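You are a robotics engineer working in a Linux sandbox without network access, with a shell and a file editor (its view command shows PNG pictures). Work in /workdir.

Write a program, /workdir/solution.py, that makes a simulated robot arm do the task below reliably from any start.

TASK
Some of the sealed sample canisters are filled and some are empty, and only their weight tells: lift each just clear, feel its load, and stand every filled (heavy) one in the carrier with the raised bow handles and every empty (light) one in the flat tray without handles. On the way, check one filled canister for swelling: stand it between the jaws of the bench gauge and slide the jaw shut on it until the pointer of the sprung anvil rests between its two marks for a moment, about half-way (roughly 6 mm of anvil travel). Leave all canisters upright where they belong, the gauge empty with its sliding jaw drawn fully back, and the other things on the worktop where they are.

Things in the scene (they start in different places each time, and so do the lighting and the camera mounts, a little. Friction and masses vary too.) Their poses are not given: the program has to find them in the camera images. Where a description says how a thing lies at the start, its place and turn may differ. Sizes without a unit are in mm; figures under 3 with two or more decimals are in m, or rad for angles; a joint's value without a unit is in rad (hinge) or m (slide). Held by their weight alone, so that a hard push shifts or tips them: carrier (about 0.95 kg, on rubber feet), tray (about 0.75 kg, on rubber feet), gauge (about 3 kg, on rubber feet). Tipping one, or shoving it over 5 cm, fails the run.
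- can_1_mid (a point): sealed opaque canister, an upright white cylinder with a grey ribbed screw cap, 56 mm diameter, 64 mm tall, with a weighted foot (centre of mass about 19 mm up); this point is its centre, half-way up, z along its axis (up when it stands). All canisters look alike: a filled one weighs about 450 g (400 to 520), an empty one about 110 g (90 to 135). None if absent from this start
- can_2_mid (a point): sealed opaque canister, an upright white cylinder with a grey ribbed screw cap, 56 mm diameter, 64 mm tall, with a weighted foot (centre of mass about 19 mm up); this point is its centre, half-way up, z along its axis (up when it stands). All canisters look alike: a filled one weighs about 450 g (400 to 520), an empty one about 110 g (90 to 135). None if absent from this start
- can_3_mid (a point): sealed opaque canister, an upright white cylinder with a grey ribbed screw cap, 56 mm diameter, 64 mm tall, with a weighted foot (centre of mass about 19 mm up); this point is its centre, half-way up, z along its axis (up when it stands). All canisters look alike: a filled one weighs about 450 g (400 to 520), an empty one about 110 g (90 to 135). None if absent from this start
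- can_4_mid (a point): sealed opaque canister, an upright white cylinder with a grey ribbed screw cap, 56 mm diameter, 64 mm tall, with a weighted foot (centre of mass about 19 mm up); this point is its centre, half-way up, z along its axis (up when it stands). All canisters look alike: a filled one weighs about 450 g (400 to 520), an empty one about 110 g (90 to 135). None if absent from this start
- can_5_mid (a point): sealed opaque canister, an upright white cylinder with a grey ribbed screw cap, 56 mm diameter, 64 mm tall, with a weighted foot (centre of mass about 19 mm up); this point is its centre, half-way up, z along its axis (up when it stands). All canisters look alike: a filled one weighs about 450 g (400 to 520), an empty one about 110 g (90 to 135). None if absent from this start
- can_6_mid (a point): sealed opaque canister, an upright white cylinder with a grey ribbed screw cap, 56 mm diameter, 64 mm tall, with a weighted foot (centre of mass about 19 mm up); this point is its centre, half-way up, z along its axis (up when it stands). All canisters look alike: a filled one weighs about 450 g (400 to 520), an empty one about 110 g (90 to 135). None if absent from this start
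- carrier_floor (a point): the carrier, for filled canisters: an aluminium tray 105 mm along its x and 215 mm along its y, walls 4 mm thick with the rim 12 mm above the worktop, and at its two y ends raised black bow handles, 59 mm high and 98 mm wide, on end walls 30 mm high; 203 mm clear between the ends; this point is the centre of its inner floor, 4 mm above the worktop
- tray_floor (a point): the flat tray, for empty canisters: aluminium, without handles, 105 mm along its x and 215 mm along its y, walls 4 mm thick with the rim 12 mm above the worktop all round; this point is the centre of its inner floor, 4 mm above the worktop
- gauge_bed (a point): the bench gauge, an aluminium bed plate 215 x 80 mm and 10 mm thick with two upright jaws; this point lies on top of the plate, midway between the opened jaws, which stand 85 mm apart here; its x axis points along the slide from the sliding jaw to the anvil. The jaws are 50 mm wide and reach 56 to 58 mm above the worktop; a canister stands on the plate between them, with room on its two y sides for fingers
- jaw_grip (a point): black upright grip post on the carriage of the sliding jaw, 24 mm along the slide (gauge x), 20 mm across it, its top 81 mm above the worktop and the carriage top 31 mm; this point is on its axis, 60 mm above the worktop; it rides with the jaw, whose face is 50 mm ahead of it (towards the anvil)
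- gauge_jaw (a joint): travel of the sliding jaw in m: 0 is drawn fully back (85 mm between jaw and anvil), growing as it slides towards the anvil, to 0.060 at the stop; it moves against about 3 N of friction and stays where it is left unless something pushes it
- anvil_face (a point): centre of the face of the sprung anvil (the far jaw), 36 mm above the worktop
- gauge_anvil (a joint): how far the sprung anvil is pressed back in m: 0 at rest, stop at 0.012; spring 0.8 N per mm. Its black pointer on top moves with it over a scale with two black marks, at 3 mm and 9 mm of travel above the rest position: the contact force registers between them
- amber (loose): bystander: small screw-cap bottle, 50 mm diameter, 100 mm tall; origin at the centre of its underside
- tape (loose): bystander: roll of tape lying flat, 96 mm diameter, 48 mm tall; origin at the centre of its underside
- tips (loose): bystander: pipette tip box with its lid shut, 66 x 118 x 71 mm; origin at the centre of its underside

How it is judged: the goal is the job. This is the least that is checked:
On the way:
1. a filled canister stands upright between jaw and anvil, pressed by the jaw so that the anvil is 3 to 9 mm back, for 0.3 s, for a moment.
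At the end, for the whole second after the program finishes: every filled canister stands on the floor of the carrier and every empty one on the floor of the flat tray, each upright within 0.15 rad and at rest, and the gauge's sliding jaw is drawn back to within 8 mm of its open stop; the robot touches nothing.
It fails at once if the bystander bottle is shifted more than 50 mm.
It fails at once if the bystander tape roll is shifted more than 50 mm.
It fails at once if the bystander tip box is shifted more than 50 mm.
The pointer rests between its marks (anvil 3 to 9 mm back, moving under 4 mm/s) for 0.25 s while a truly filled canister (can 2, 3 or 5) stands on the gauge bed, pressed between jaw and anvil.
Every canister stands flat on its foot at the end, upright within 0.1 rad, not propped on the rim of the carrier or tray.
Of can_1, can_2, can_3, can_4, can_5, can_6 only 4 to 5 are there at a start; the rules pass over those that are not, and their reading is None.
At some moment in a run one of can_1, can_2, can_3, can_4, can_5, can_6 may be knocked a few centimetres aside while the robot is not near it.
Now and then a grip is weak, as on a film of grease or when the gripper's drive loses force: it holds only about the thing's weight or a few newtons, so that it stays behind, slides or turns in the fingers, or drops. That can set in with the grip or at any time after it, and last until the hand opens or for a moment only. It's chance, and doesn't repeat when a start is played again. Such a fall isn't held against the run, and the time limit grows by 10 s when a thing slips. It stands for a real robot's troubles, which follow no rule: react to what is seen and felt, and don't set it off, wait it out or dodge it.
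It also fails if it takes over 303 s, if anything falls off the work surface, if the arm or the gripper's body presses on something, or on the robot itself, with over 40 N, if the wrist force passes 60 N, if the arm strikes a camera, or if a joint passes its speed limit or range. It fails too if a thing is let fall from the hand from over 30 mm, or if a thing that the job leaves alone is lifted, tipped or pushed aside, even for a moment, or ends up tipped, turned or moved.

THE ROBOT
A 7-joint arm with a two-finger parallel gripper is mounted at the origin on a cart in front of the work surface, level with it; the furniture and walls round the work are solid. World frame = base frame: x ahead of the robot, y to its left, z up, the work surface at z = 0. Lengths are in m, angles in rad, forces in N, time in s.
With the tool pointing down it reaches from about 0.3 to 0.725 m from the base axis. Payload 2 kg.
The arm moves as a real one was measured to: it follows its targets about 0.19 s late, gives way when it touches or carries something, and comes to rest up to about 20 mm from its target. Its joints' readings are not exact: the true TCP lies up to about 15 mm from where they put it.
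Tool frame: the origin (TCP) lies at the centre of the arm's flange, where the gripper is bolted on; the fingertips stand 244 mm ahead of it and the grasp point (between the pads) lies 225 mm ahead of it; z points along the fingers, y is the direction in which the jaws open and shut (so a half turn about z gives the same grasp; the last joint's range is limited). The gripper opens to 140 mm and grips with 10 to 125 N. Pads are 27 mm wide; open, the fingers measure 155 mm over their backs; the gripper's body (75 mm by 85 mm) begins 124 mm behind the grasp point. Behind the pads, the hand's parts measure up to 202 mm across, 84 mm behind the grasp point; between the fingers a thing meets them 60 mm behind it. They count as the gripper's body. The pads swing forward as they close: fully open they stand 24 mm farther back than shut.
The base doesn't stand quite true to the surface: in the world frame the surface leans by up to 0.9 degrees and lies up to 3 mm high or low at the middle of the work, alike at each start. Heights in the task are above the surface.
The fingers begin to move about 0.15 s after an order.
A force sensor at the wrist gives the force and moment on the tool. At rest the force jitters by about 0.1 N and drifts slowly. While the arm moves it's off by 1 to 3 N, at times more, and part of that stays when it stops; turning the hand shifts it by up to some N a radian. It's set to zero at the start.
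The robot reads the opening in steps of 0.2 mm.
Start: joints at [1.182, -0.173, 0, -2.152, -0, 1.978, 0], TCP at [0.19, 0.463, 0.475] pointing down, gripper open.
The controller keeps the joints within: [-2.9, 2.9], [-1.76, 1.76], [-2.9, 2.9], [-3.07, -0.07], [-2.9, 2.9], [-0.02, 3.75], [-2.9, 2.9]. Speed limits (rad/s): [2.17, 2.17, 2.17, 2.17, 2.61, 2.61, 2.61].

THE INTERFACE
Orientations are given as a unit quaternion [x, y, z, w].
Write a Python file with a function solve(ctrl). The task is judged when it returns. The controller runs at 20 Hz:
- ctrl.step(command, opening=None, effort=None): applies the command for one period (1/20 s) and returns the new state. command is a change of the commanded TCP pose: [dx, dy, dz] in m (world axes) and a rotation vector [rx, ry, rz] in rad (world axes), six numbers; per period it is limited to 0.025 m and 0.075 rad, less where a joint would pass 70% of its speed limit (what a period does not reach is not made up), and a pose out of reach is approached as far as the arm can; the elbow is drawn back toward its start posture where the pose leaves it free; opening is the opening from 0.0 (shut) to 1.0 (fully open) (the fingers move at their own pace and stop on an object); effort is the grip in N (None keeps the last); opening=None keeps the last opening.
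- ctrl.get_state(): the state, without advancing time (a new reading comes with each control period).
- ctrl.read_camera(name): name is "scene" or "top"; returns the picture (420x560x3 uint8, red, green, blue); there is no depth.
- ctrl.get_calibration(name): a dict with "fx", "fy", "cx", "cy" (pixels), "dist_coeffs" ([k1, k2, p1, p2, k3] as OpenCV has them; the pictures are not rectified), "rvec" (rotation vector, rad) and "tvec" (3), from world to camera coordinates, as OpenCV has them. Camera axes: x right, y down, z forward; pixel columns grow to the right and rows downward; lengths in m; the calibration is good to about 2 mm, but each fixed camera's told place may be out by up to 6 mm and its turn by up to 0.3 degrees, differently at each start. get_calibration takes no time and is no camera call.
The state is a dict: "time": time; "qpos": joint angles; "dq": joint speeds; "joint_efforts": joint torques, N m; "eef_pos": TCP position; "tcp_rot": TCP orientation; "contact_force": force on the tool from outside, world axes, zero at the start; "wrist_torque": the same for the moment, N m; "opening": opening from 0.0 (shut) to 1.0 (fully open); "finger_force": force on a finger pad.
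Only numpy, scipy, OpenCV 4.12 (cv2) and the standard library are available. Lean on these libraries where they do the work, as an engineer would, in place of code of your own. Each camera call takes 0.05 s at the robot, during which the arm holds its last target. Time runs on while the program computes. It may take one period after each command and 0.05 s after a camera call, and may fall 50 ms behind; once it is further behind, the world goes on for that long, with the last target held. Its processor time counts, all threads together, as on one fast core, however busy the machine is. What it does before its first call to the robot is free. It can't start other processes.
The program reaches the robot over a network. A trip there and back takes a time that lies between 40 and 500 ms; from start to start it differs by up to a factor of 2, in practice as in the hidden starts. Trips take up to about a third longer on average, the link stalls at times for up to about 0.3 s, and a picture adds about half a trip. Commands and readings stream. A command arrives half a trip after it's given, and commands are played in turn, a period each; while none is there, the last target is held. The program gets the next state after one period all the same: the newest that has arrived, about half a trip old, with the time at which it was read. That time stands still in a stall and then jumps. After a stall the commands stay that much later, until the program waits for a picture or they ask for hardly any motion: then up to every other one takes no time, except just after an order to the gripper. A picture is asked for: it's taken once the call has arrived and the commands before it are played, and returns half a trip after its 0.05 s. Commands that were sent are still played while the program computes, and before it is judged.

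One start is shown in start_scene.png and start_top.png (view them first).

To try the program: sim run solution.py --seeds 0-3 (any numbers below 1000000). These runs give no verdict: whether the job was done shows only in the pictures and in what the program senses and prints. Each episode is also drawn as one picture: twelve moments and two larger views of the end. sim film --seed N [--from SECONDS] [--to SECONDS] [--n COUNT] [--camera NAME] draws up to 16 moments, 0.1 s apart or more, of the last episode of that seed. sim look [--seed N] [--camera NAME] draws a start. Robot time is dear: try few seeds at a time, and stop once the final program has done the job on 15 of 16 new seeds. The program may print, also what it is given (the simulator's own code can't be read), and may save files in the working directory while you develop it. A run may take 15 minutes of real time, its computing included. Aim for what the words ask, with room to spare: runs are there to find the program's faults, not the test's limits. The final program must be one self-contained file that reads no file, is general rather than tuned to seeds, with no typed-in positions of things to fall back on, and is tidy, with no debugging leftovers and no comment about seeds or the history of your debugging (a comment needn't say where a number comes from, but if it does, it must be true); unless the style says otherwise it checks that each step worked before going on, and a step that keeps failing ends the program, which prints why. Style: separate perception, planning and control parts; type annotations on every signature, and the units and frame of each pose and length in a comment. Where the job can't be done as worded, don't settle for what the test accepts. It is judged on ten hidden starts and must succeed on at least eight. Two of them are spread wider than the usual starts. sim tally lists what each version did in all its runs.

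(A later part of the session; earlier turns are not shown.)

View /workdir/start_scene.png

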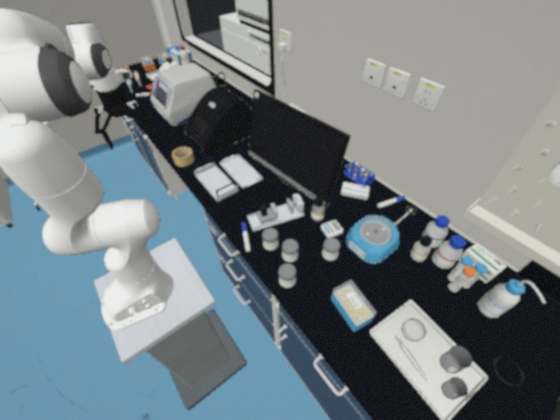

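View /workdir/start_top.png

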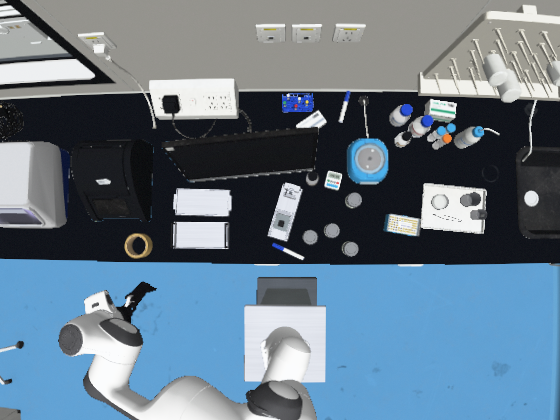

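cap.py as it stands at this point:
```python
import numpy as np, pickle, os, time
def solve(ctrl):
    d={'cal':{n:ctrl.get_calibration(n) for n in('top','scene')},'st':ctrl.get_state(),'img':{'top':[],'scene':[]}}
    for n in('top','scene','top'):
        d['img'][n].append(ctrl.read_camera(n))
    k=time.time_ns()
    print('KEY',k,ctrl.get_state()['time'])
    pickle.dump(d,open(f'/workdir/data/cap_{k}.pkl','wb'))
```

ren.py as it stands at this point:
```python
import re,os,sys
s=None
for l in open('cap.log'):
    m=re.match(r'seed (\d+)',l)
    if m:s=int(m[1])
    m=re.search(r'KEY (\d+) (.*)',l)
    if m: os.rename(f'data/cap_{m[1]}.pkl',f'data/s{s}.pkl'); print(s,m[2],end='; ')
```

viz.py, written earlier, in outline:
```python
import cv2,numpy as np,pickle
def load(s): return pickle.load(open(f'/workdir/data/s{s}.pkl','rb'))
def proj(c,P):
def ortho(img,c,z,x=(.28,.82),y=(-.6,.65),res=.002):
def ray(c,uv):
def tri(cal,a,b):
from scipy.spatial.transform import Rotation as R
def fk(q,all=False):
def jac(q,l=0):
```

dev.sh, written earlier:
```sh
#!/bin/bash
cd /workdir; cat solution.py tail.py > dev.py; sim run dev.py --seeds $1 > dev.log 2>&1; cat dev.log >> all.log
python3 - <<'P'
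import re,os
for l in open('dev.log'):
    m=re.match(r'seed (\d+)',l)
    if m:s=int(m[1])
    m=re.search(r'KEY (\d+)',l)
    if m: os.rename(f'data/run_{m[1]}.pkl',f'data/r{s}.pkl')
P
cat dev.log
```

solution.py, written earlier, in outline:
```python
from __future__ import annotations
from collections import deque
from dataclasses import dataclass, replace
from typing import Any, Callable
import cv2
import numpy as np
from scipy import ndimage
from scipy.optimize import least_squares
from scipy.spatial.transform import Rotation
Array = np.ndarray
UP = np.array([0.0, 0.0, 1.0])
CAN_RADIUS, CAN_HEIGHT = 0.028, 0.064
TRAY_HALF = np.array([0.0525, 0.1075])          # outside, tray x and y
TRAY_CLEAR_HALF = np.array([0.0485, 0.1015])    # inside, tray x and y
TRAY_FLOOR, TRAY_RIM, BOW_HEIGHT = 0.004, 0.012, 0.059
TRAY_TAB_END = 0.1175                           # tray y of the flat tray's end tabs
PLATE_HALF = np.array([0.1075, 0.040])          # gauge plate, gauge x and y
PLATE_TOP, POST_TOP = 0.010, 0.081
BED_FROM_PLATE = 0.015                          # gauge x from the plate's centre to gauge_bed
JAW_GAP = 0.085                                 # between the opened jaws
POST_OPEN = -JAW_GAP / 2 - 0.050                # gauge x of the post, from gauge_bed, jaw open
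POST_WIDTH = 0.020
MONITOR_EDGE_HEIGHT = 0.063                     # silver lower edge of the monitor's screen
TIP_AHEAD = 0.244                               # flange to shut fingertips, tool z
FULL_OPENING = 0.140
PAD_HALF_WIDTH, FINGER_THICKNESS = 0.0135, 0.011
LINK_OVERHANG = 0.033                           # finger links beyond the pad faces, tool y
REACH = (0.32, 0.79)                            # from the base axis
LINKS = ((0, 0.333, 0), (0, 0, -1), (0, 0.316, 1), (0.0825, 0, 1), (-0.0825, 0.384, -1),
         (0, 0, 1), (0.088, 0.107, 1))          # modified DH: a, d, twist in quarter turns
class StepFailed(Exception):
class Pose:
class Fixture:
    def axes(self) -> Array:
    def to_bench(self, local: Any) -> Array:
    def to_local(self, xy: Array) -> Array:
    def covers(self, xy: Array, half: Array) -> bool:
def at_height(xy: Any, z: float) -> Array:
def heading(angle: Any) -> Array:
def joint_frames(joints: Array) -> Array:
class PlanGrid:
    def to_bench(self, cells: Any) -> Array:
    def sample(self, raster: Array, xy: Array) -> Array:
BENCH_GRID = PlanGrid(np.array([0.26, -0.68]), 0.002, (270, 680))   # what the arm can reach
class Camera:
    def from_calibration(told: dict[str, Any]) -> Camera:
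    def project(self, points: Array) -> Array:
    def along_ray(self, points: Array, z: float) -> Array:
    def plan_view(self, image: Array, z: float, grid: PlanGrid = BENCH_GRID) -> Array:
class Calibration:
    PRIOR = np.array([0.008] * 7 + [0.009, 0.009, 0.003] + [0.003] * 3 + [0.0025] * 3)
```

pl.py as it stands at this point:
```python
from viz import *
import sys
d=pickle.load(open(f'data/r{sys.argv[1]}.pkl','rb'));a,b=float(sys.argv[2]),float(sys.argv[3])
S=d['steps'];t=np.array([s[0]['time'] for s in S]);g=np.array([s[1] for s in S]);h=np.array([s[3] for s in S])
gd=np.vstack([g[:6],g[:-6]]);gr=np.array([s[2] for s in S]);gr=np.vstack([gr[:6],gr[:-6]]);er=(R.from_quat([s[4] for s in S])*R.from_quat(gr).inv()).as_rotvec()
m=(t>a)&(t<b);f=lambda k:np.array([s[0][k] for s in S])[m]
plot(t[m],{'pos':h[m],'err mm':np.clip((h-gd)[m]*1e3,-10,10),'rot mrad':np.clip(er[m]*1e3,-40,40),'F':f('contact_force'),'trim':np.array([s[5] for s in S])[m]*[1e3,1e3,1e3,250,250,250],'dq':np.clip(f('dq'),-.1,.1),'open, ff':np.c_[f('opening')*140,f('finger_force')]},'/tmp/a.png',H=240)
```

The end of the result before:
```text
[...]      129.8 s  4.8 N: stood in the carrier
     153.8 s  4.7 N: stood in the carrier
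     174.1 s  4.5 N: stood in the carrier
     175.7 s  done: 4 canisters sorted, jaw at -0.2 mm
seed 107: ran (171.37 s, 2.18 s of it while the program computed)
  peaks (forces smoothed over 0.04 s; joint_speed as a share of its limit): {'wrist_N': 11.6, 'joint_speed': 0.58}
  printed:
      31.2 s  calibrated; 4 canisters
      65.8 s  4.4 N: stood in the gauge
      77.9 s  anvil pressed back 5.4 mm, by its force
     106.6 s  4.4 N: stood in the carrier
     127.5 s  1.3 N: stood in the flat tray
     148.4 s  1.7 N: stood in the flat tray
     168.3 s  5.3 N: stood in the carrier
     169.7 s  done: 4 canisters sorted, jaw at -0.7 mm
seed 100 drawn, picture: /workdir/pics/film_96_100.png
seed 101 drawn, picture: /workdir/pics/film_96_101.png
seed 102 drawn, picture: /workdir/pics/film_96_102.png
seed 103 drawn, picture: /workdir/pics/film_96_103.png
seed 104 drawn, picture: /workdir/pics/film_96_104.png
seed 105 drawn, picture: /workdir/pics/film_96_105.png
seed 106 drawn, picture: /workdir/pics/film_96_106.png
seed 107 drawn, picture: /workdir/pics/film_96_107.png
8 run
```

```bash
cd /workdir; sim run solution.py --seeds 108-115 | tee f2.log; python3 - <<'E'
import cv2,glob,numpy as np
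L=[]
for s in range(100,116):
    im=cv2.imread(sorted(glob.glob(f'pics/film_*_{s}.png'))[-1]);t=im[675:,:600][135:290,110:500];t=cv2.resize(t,None,fx=1.6,fy=1.6,interpolation=cv2.INTER_CUBIC);t=(255*(t/255.)**.75).astype(np.uint8);cv2.putText(t,str(s),(5,20),0,.7,(0,255,255),2);L.append(t)
L+=[L[0]*0]*2
cv2.imwrite('/tmp/a.png',np.vstack([np.hstack(L[i:i+3]) for i in range(0,18,3)]))
E
```

View /tmp/a.png

```text
seed 108: ran (183.91 s, 2.23 s of it while the program computed)
  peaks (forces smoothed over 0.04 s; joint_speed as a share of its limit): {'wrist_N': 12.43, 'joint_speed': 0.62}
  printed:
      30.6 s  calibrated; 4 canisters
      65.2 s  4.5 N: stood in the gauge
      79.3 s  anvil pressed back 5.6 mm, by its force
     107.9 s  4.3 N: stood in the carrier
     134.0 s  4.4 N: stood in the carrier
     158.2 s  1.0 N: stood in the flat tray
     180.4 s  1.2 N: stood in the flat tray
     182.2 s  done: 4 canisters sorted, jaw at -0.8 mm
seed 109: ran (175.87 s, 2.27 s of it while the program computed)
  peaks (forces smoothed over 0.04 s; joint_speed as a share of its limit): {'wrist_N': 11.59, 'joint_speed': 0.56}
  printed:
      30.9 s  calibrated; 4 canisters
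      67.8 s  4.7 N: stood in the gauge
      81.0 s  anvil pressed back 5.5 mm, by its force
     110.4 s  4.9 N: stood in the carrier
     130.8 s  4.0 N: stood in the carrier
     151.0 s  1.2 N: stood in the flat tray
     172.7 s  1.2 N: stood in the flat tray
     174.2 s  done: 4 canisters sorted, jaw at -0.7 mm
seed 110: ran (173.45 s, 2.21 s of it while the program computed)
  peaks (forces smoothed over 0.04 s; joint_speed as a share of its limit): {'wrist_N': 11.07, 'joint_speed': 0.54}
  printed:
      30.4 s  calibrated; 4 canisters
      65.5 s  1.3 N: stood in the flat tray
      87.3 s  1.4 N: stood in the flat tray
     108.8 s  4.9 N: stood in the gauge
     120.7 s  anvil pressed back 5.5 mm, by its force
     148.5 s  5.0 N: stood in the carrier
     170.1 s  0.9 N: stood in the flat tray
     171.8 s  done: 4 canisters sorted, jaw at -0.9 mm
seed 111: ran (192.62 s, 2.77 s of it while the program computed)
  peaks (forces smoothed over 0.04 s; joint_speed as a share of its limit): {'wrist_N': 11.2, 'joint_speed': 0.54}
  printed:
      30.6 s  calibrated; 5 canisters
      64.0 s  4.9 N: stood in the gauge
      76.7 s  anvil pressed back 5.6 mm, by its force
     104.4 s  4.8 N: stood in the carrier
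     126.0 s  4.5 N: stood in the carrier
     145.1 s  1.2 N: stood in the flat tray
     166.4 s  0.7 N: stood in the flat tray
     189.0 s  1.1 N: stood in the flat tray
     191.0 s  done: 5 canisters sorted, jaw at 0.3 mm
seed 112: ran (173.68 s, 2.12 s of it while the program computed)
  peaks (forces smoothed over 0.04 s; joint_speed as a share of its limit): {'wrist_N': 10.46, 'joint_speed': 0.53}
  printed:
      28.7 s  calibrated; 4 canisters
      63.9 s  4.8 N: stood in the gauge
      75.8 s  anvil pressed back 5.5 mm, by its force
     105.9 s  4.9 N: stood in the carrier
     130.1 s  5.1 N: stood in the carrier
     149.9 s  1.1 N: stood in the flat tray
     170.7 s  1.2 N: stood in the flat tray
     172.0 s  done: 4 canisters sorted, jaw at -0.7 mm
seed 113: ran (189.21 s, 2.34 s of it while the program computed)
  peaks (forces smoothed over 0.04 s; joint_speed as a share of its limit): {'wrist_N': 11.54, 'joint_speed': 0.59}
  printed:
      28.6 s  calibrated; 4 canisters
      65.6 s  4.8 N: stood in the gauge
      78.0 s  anvil pressed back 5.3 mm, by its force
     107.9 s  4.5 N: stood in the carrier
     129.8 s  0.9 N: stood in the flat tray
     137.7 s  setback: the grip is weak
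     162.3 s  1.3 N: stood in the flat tray
     185.9 s  4.5 N: stood in the carrier
     187.6 s  done: 4 canisters sorted, jaw at -0.6 mm
seed 114: ran (172.99 s, 2.17 s of it while the program computed)
  peaks (forces smoothed over 0.04 s; joint_speed as a share of its limit): {'wrist_N': 11.96, 'joint_speed': 0.54}
  printed:
      30.3 s  calibrated; 4 canisters
      64.3 s  1.1 N: stood in the flat tray
      84.1 s  4.5 N: stood in the gauge
      97.2 s  anvil pressed back 5.6 mm, by its force
     126.8 s  4.7 N: stood in the carrier
     148.2 s  4.3 N: stood in the carrier
     169.7 s  1.4 N: stood in the flat tray
     171.3 s  done: 4 canisters sorted, jaw at -0.6 mm
seed 115: ran (208.28 s, 2.83 s of it while the program computed)
  peaks (forces smoothed over 0.04 s; joint_speed as a share of its limit): {'wrist_N': 11.94, 'joint_speed': 0.54}
  printed:
      30.4 s  calibrated; 5 canisters
      66.8 s  4.9 N: stood in the gauge
      78.7 s  anvil pressed back 5.4 mm, by its force
      98.7 s  setback: the canister has slipped out of the fingers
     122.7 s  4.6 N: stood in the carrier
     142.9 s  1.1 N: stood in the flat tray
     162.7 s  5.0 N: stood in the carrier
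     184.0 s  1.1 N: stood in the flat tray
     205.0 s  0.8 N: stood in the flat tray
     206.6 s  done: 5 canisters sorted, jaw at -0.7 mm
seed 108 drawn, picture: /workdir/pics/film_104_108.png
seed 109 drawn, picture: /workdir/pics/film_104_109.png
seed 110 drawn, picture: /workdir/pics/film_104_110.png
seed 111 drawn, picture: /workdir/pics/film_104_111.png
seed 112 drawn, picture: /workdir/pics/film_104_112.png
seed 113 drawn, picture: /workdir/pics/film_104_113.png
seed 114 drawn, picture: /workdir/pics/film_104_114.png
seed 115 drawn, picture: /workdir/pics/film_104_115.png
8 run
```

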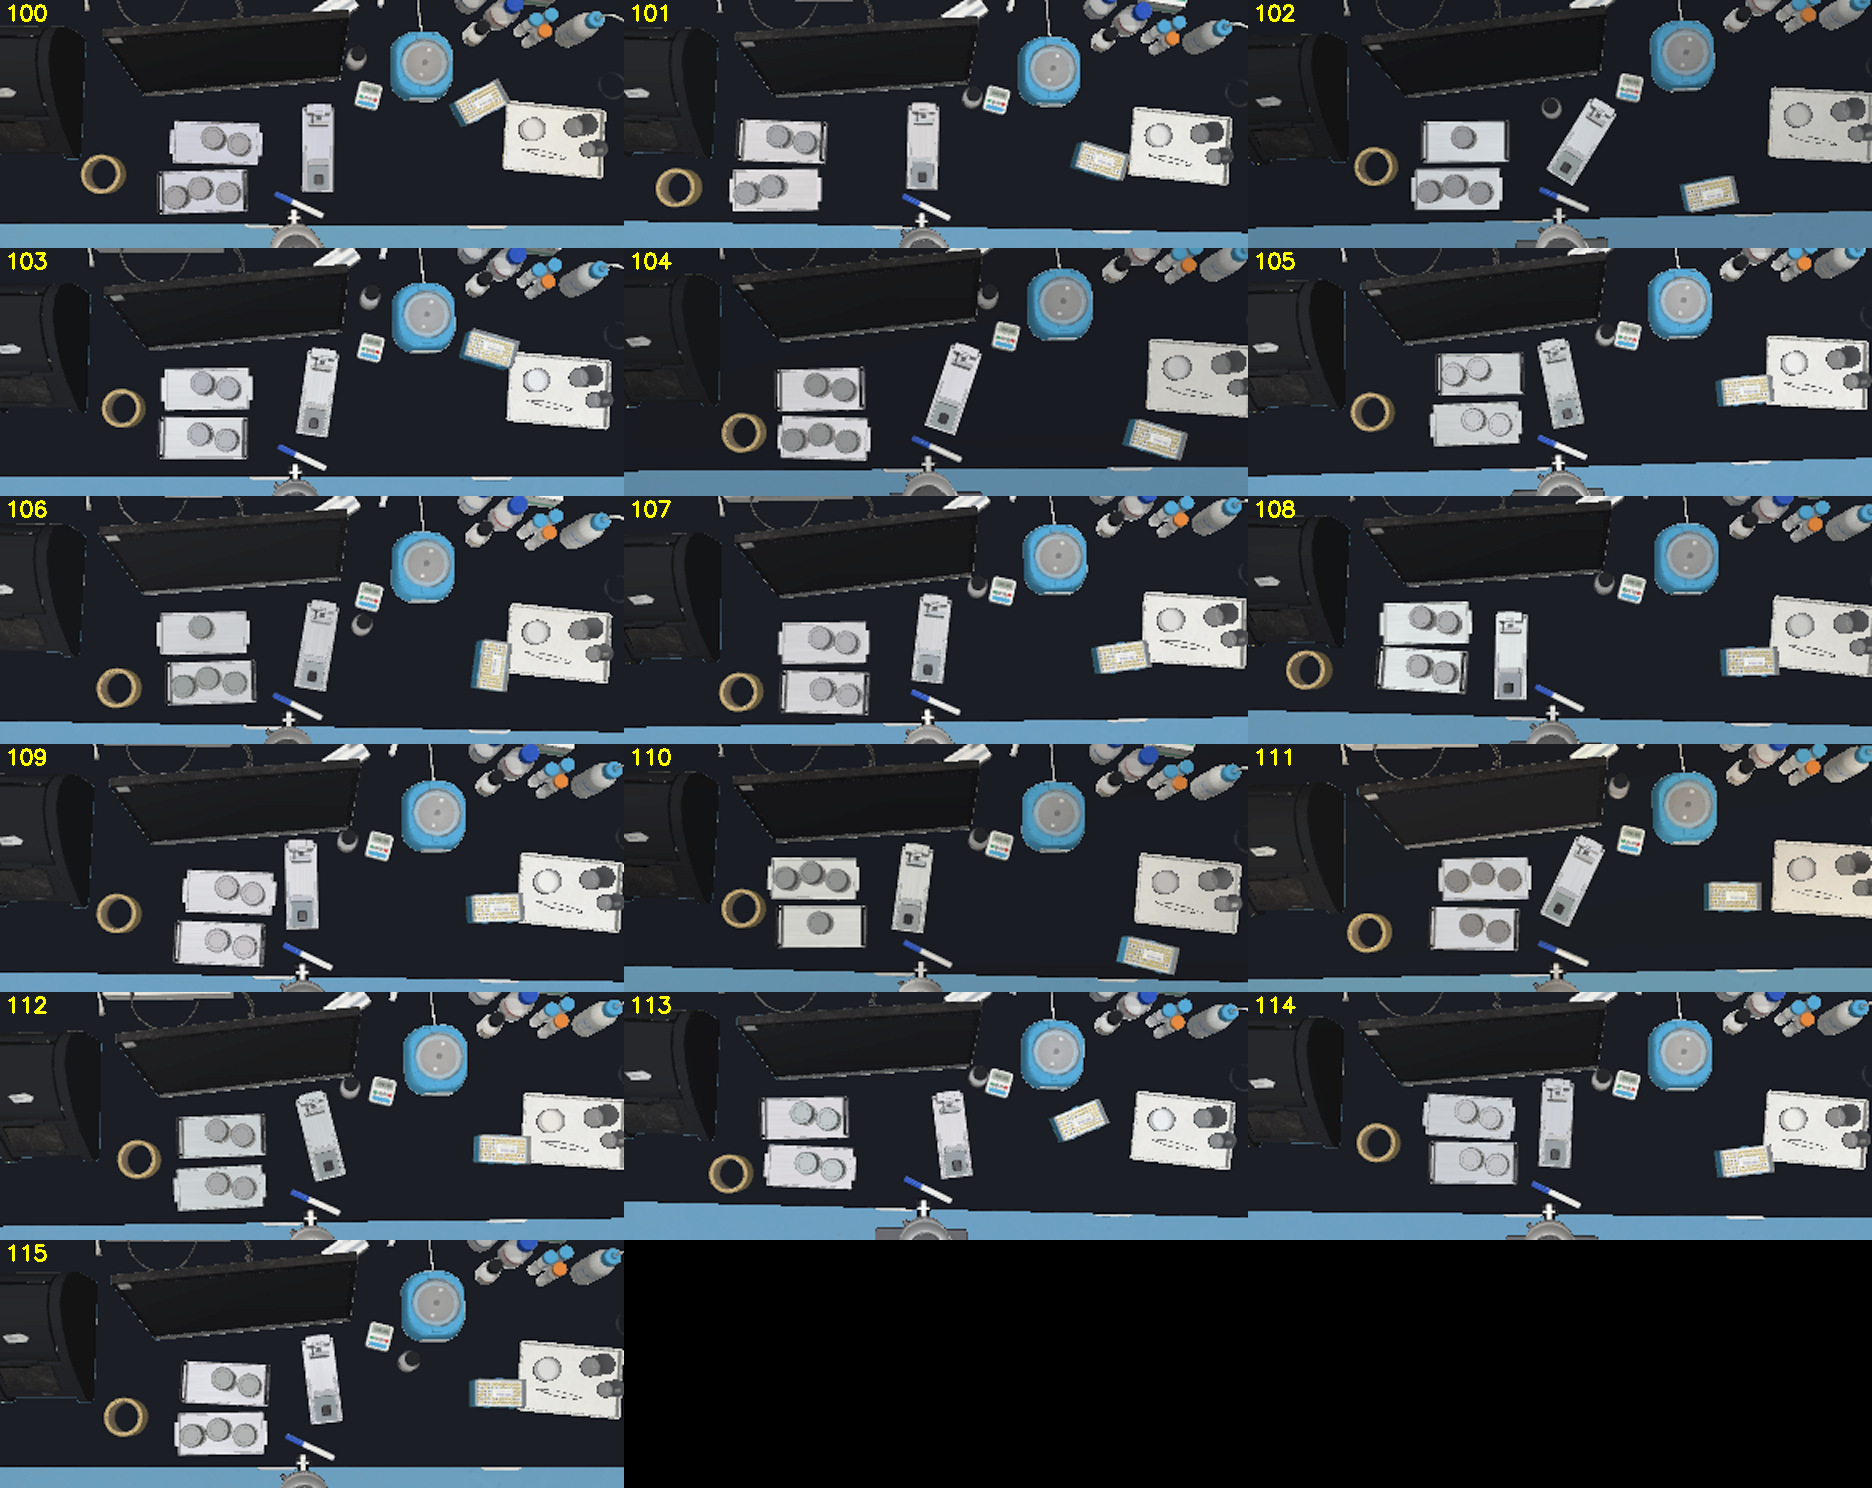

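```bash
cd /workdir; python3 - <<'E'
import cv2,glob,numpy as np
L=[]
for s in range(100,116):
    im=cv2.imread(sorted(glob.glob(f'pics/film_*_{s}.png'))[-1]).astype(int);a=im[:225,:300];b=im[450:675,900:]
    v=np.clip(b*.7+np.abs(a-b).max(2,keepdims=True)*np.array([0,0,3]),0,255).astype(np.uint8)[65:200,80:240];v=cv2.resize(v,None,fx=3,fy=3);cv2.putText(v,str(s),(5,20),0,.7,(0,255,255),2);L.append(v)
cv2.imwrite('/tmp/a.png',np.vstack([np.hstack(L[i:i+4]) for i in range(0,16,4)]))
E
sim film --seed 115 --from 95 --to 100 --n 6; sim tally | tail -40; cp pics/$(ls -t pics | head -1) /tmp/b.png
```

View /tmp/a.png

View /tmp/b.png

```text
picture: /workdir/pics/part_1_115.png
version 1, cap.py: 2 runs, on seeds 0-1; peak wrist force 0 N, highest fall 0 mm, largest shift of a thing to be left alone 0 mm
version 2, cap.py: 64 runs, on seeds 0-63; peak wrist force 0 N, highest fall 0 mm, largest shift of a thing to be left alone 0 mm
version 3, ex1.py: 1 runs, on seeds 1; peak wrist force 1 N, highest fall 0 mm, largest shift of a thing to be left alone 0 mm
version 4, ex2.py: 1 runs, on seeds 1; peak wrist force 2 N, highest fall 0 mm, largest shift of a thing to be left alone 0 mm
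version 5, dev.py: 1 runs, on seeds 1; peak wrist force 14 N, highest fall 0 mm, largest shift of a thing to be left alone 0 mm
version 6, dev.py: 3 runs, on seeds 5,15-16; peak wrist force 40 N, highest fall 1 mm, largest shift of a thing to be left alone 0 mm
version 7, dev.py: 4 runs, on seeds 0,5,16,22; peak wrist force 12 N, highest fall 0 mm, largest shift of a thing to be left alone 0 mm
version 8, dev.py: 4 runs, on seeds 2-3,18,22; peak wrist force 8 N, highest fall 0 mm, largest shift of a thing to be left alone 0 mm
version 9, dev.py: 4 runs, on seeds 2-3,13,18; peak wrist force 12 N, highest fall 0 mm, largest shift of a thing to be left alone 0 mm
version 10, dev.py: 4 runs, on seeds 40,47,51,57; peak wrist force 12 N, highest fall 0 mm, largest shift of a thing to be left alone 0 mm
version 11, solution.py as it stands: 16 runs, on seeds 100-115; peak wrist force 13 N, highest fall 16 mm, largest shift of a thing to be left alone 5 mm
```

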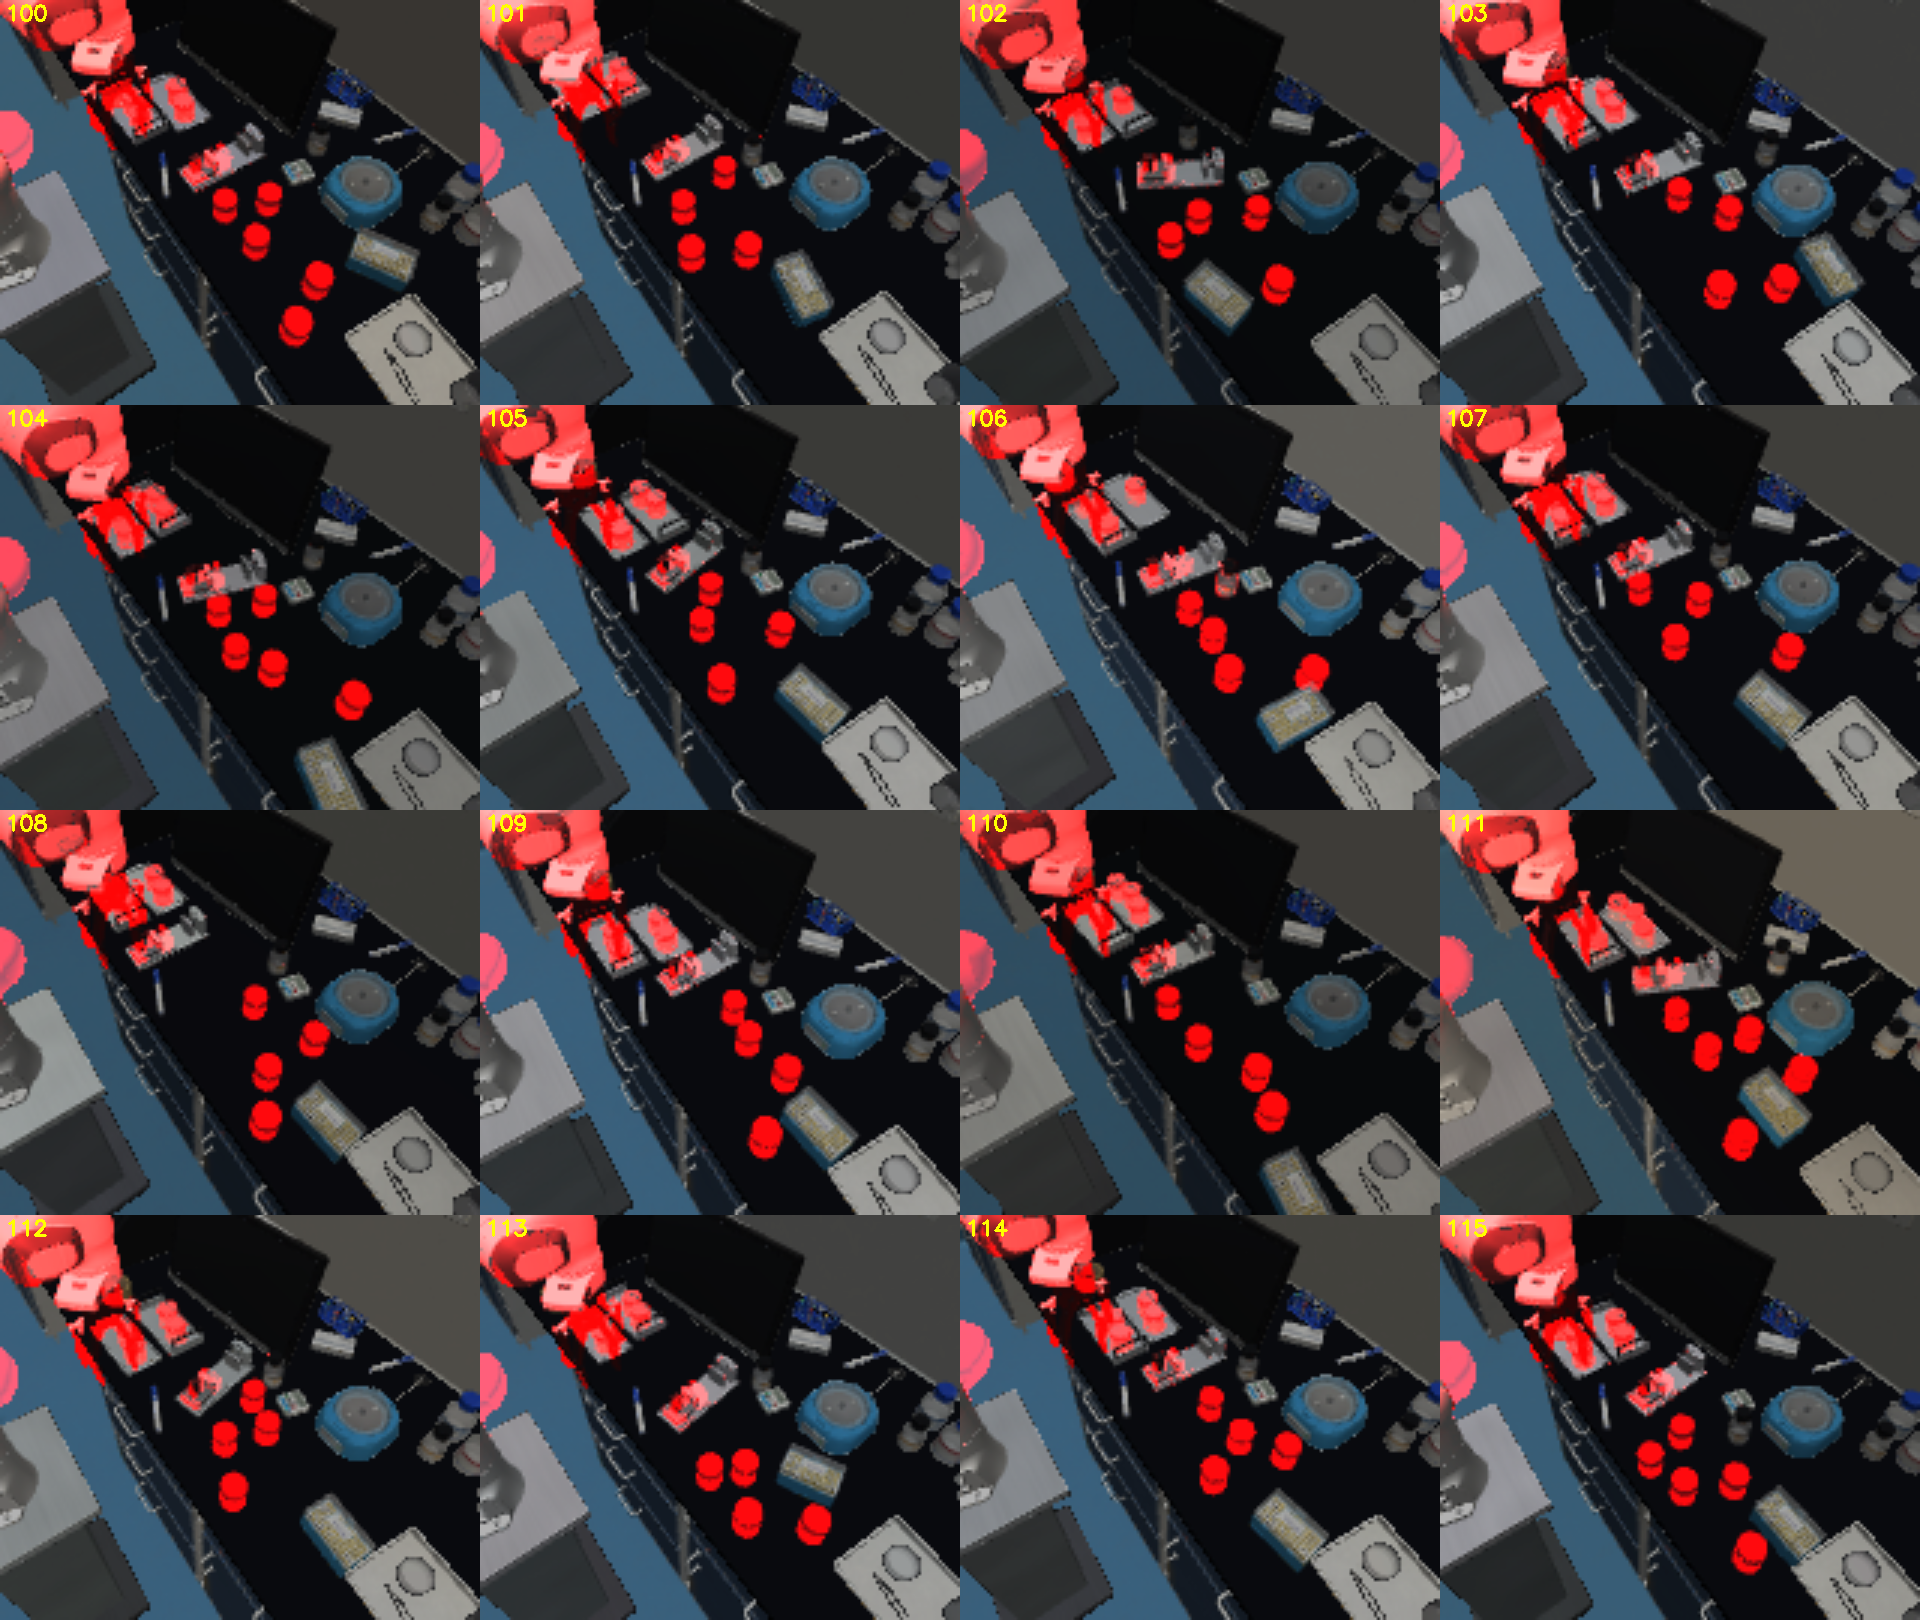

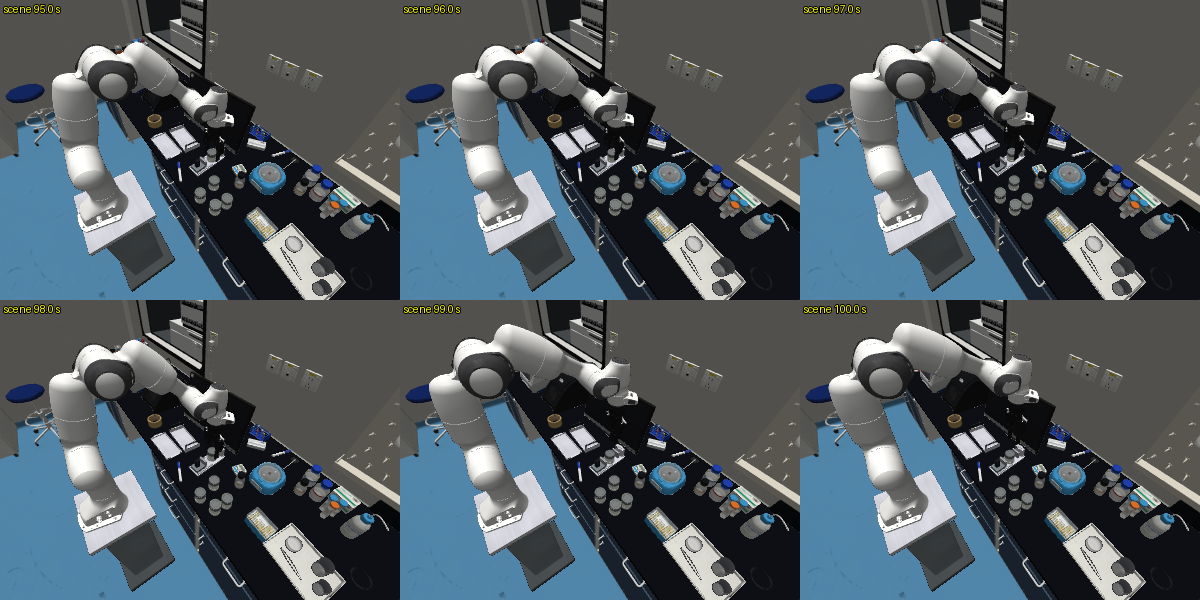

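```bash
cd /workdir; sim run cap.py --seeds 106 > cap.log; python3 ren.py; ./dev.sh 106 | cut -c1-150; python3 - <<'E'
from viz import *
import solution as S
d=pickle.load(open('data/r106.pkl','rb'));c=S.Calibration(S.Camera.from_calibration(d['cal']['top']));c._adopt(d['errors'][:16]);cam=c.camera
P=[p for p in d['pics'] if np.hypot(*p[1]['eef_pos'][:2])<.36 and abs(p[1]['eef_pos'][1])<.06];L=[];g=S.PlanGrid(np.array([.40,-.22]),.0006,(470,470))
print(d['layout'][2])
for p in [d['pics'][0]]+P:
    v=cam.plan_view(p[2],.08,g).copy();v=(255*(v/255.)**.6).astype(np.uint8);cv2.putText(v,'%.0f'%p[1]['time'],(5,20),0,.7,(255,255,0),2)
    for k in range(0,470,83): cv2.line(v,(k,0),(k,470),(0,120,0));cv2.line(v,(0,k),(470,k),(0,120,0))
    L.append(v)
L=(L+L)[:8];cv2.imwrite('/tmp/a.png',np.vstack([np.hstack(L[:4]),np.hstack(L[4:])])[...,::-1])
E
```

View /tmp/a.png

```text
106 0.5083; seed 106: ran (177.58 s, 2.44 s of it while the program computed)
  peaks (forces smoothed over 0.04 s; joint_speed as a share of its limit): {'wrist_N': 12.37, 'joint_speed': 0.56}
  printed:
      31.5 s  calibrated; 4 canisters
    errors [ 3.4 11.4  0.7 -7.9 13.9 -3.  -0.  -3.6 -0.8 -0.3  0.3  1.5  1.3  1.1 -0.5 -0.7]
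    q3 [-0.1  -0.14 -0.09 -0.31 -0.09] misfit 5 [ 0.1  0.2 -0.3 -0.3  0.  -0.6 -0.8  0.4  0.7  0.2  0.1 -0.1]
      34.0 look n=4 jaw=43.5 placed-err=[] [[426, -348], [452, -175], [454, -260], [566, -442]]
      49.0 look n=4 jaw=-0.2 placed-err=[] [[426, -348], [454, -260], [517, -152], [566, -442]]
      67.9 s  4.9 N: stood in the gauge
      80.5 s  anvil pressed back 5.9 mm, by its force
      89.1 look n=4 jaw=-0.2 placed-err=[('gauge', [17.6, -0.5])] [[454, -260], [516, -152], [548, -63], [566, -442]]
     108.8 s  4.8 N: stood in the carrier
     110.2 look n=4 jaw=-0.2 placed-err=[[2.8, 3.7]] [[430, 207], [454, -260], [516, -152], [566, -442]]
     130.4 s  1.2 N: stood in the flat tray
     132.1 look n=4 jaw=-0.2 placed-err=[[3.7, 1.2]] [[430, 207], [516, -152], [555, 231], [566, -442]]
     154.3 s  4.9 N: stood in the carrier
     155.6 look n=4 jaw=-0.2 placed-err=[[3.0, 1.7]] [[419, 142], [430, 207], [517, -152], [555, 231]]
     174.2 s  4.7 N: stood in the carrier
     175.8 look n=4 jaw=-0.2 placed-err=[[2.9, 0.5]] [[409, 267], [419, 142], [430, 207], [555, 231]]
     175.8 s  done: 4 canisters sorted, jaw at -0.2 mm
    KEY 1799229633118497423
seed 106 drawn, picture: /workdir/pics/film_106_106.png
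1 run
(array([ 0.53040945, -0.05934261]), np.float64(-0.14948220831858586))
```

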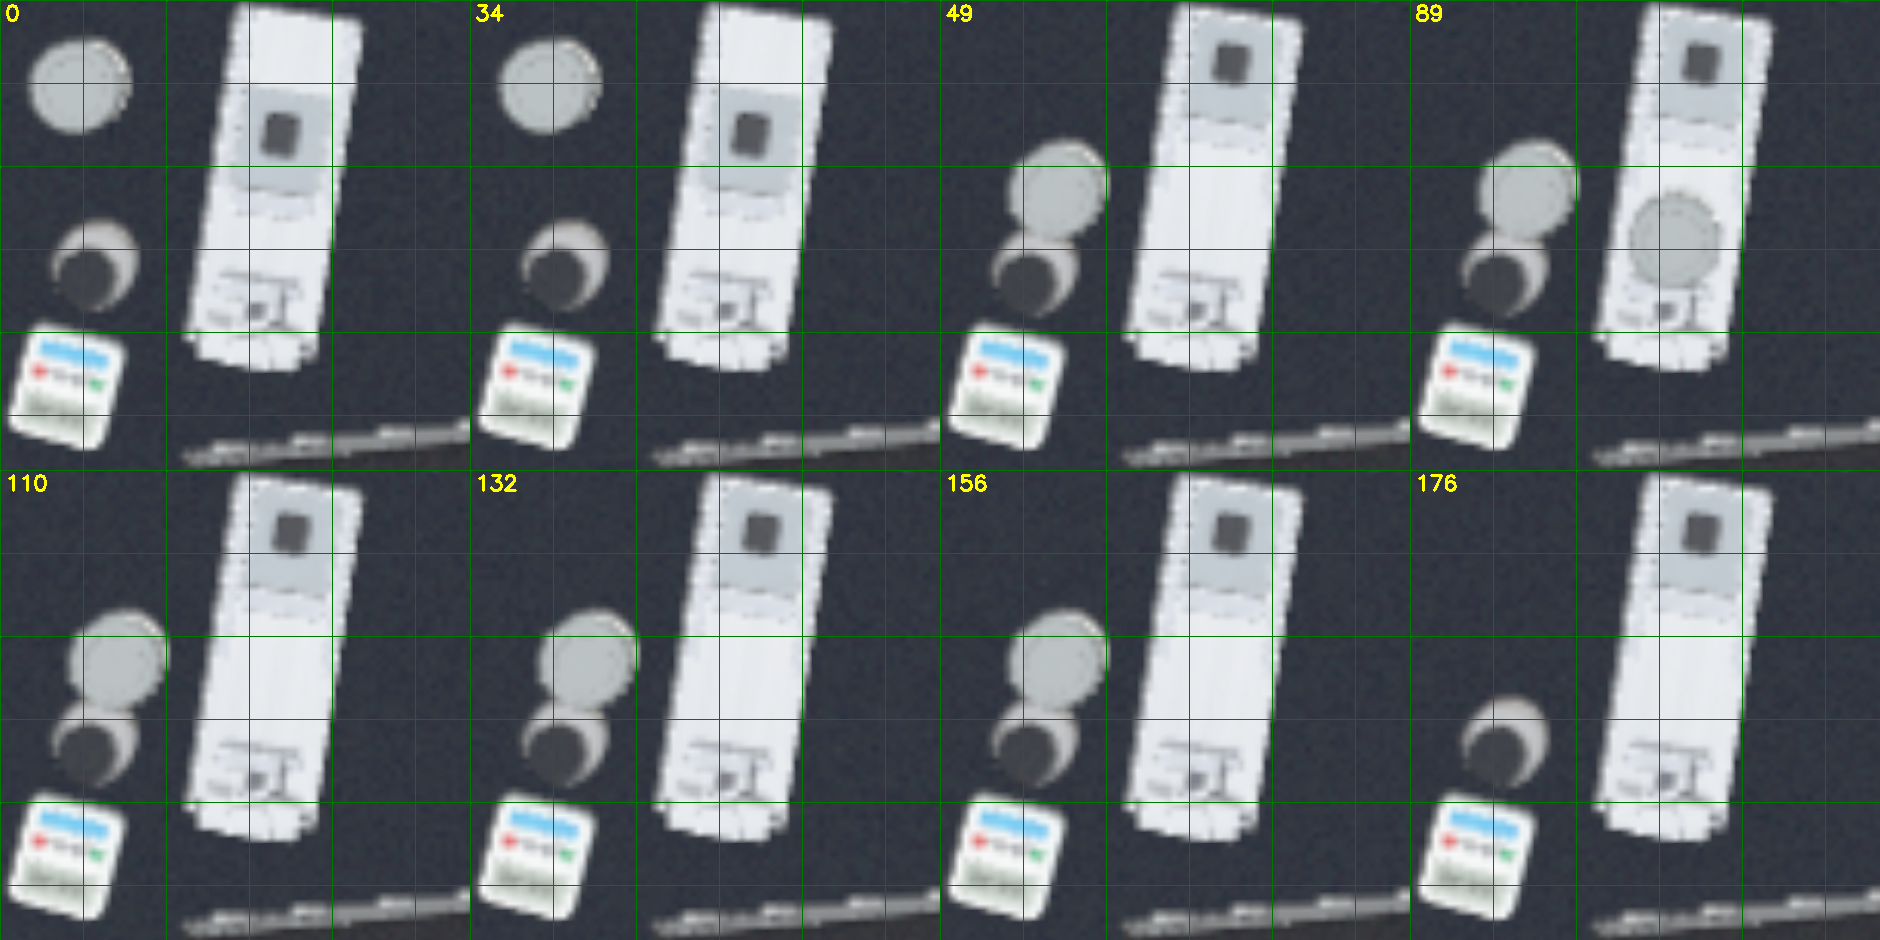

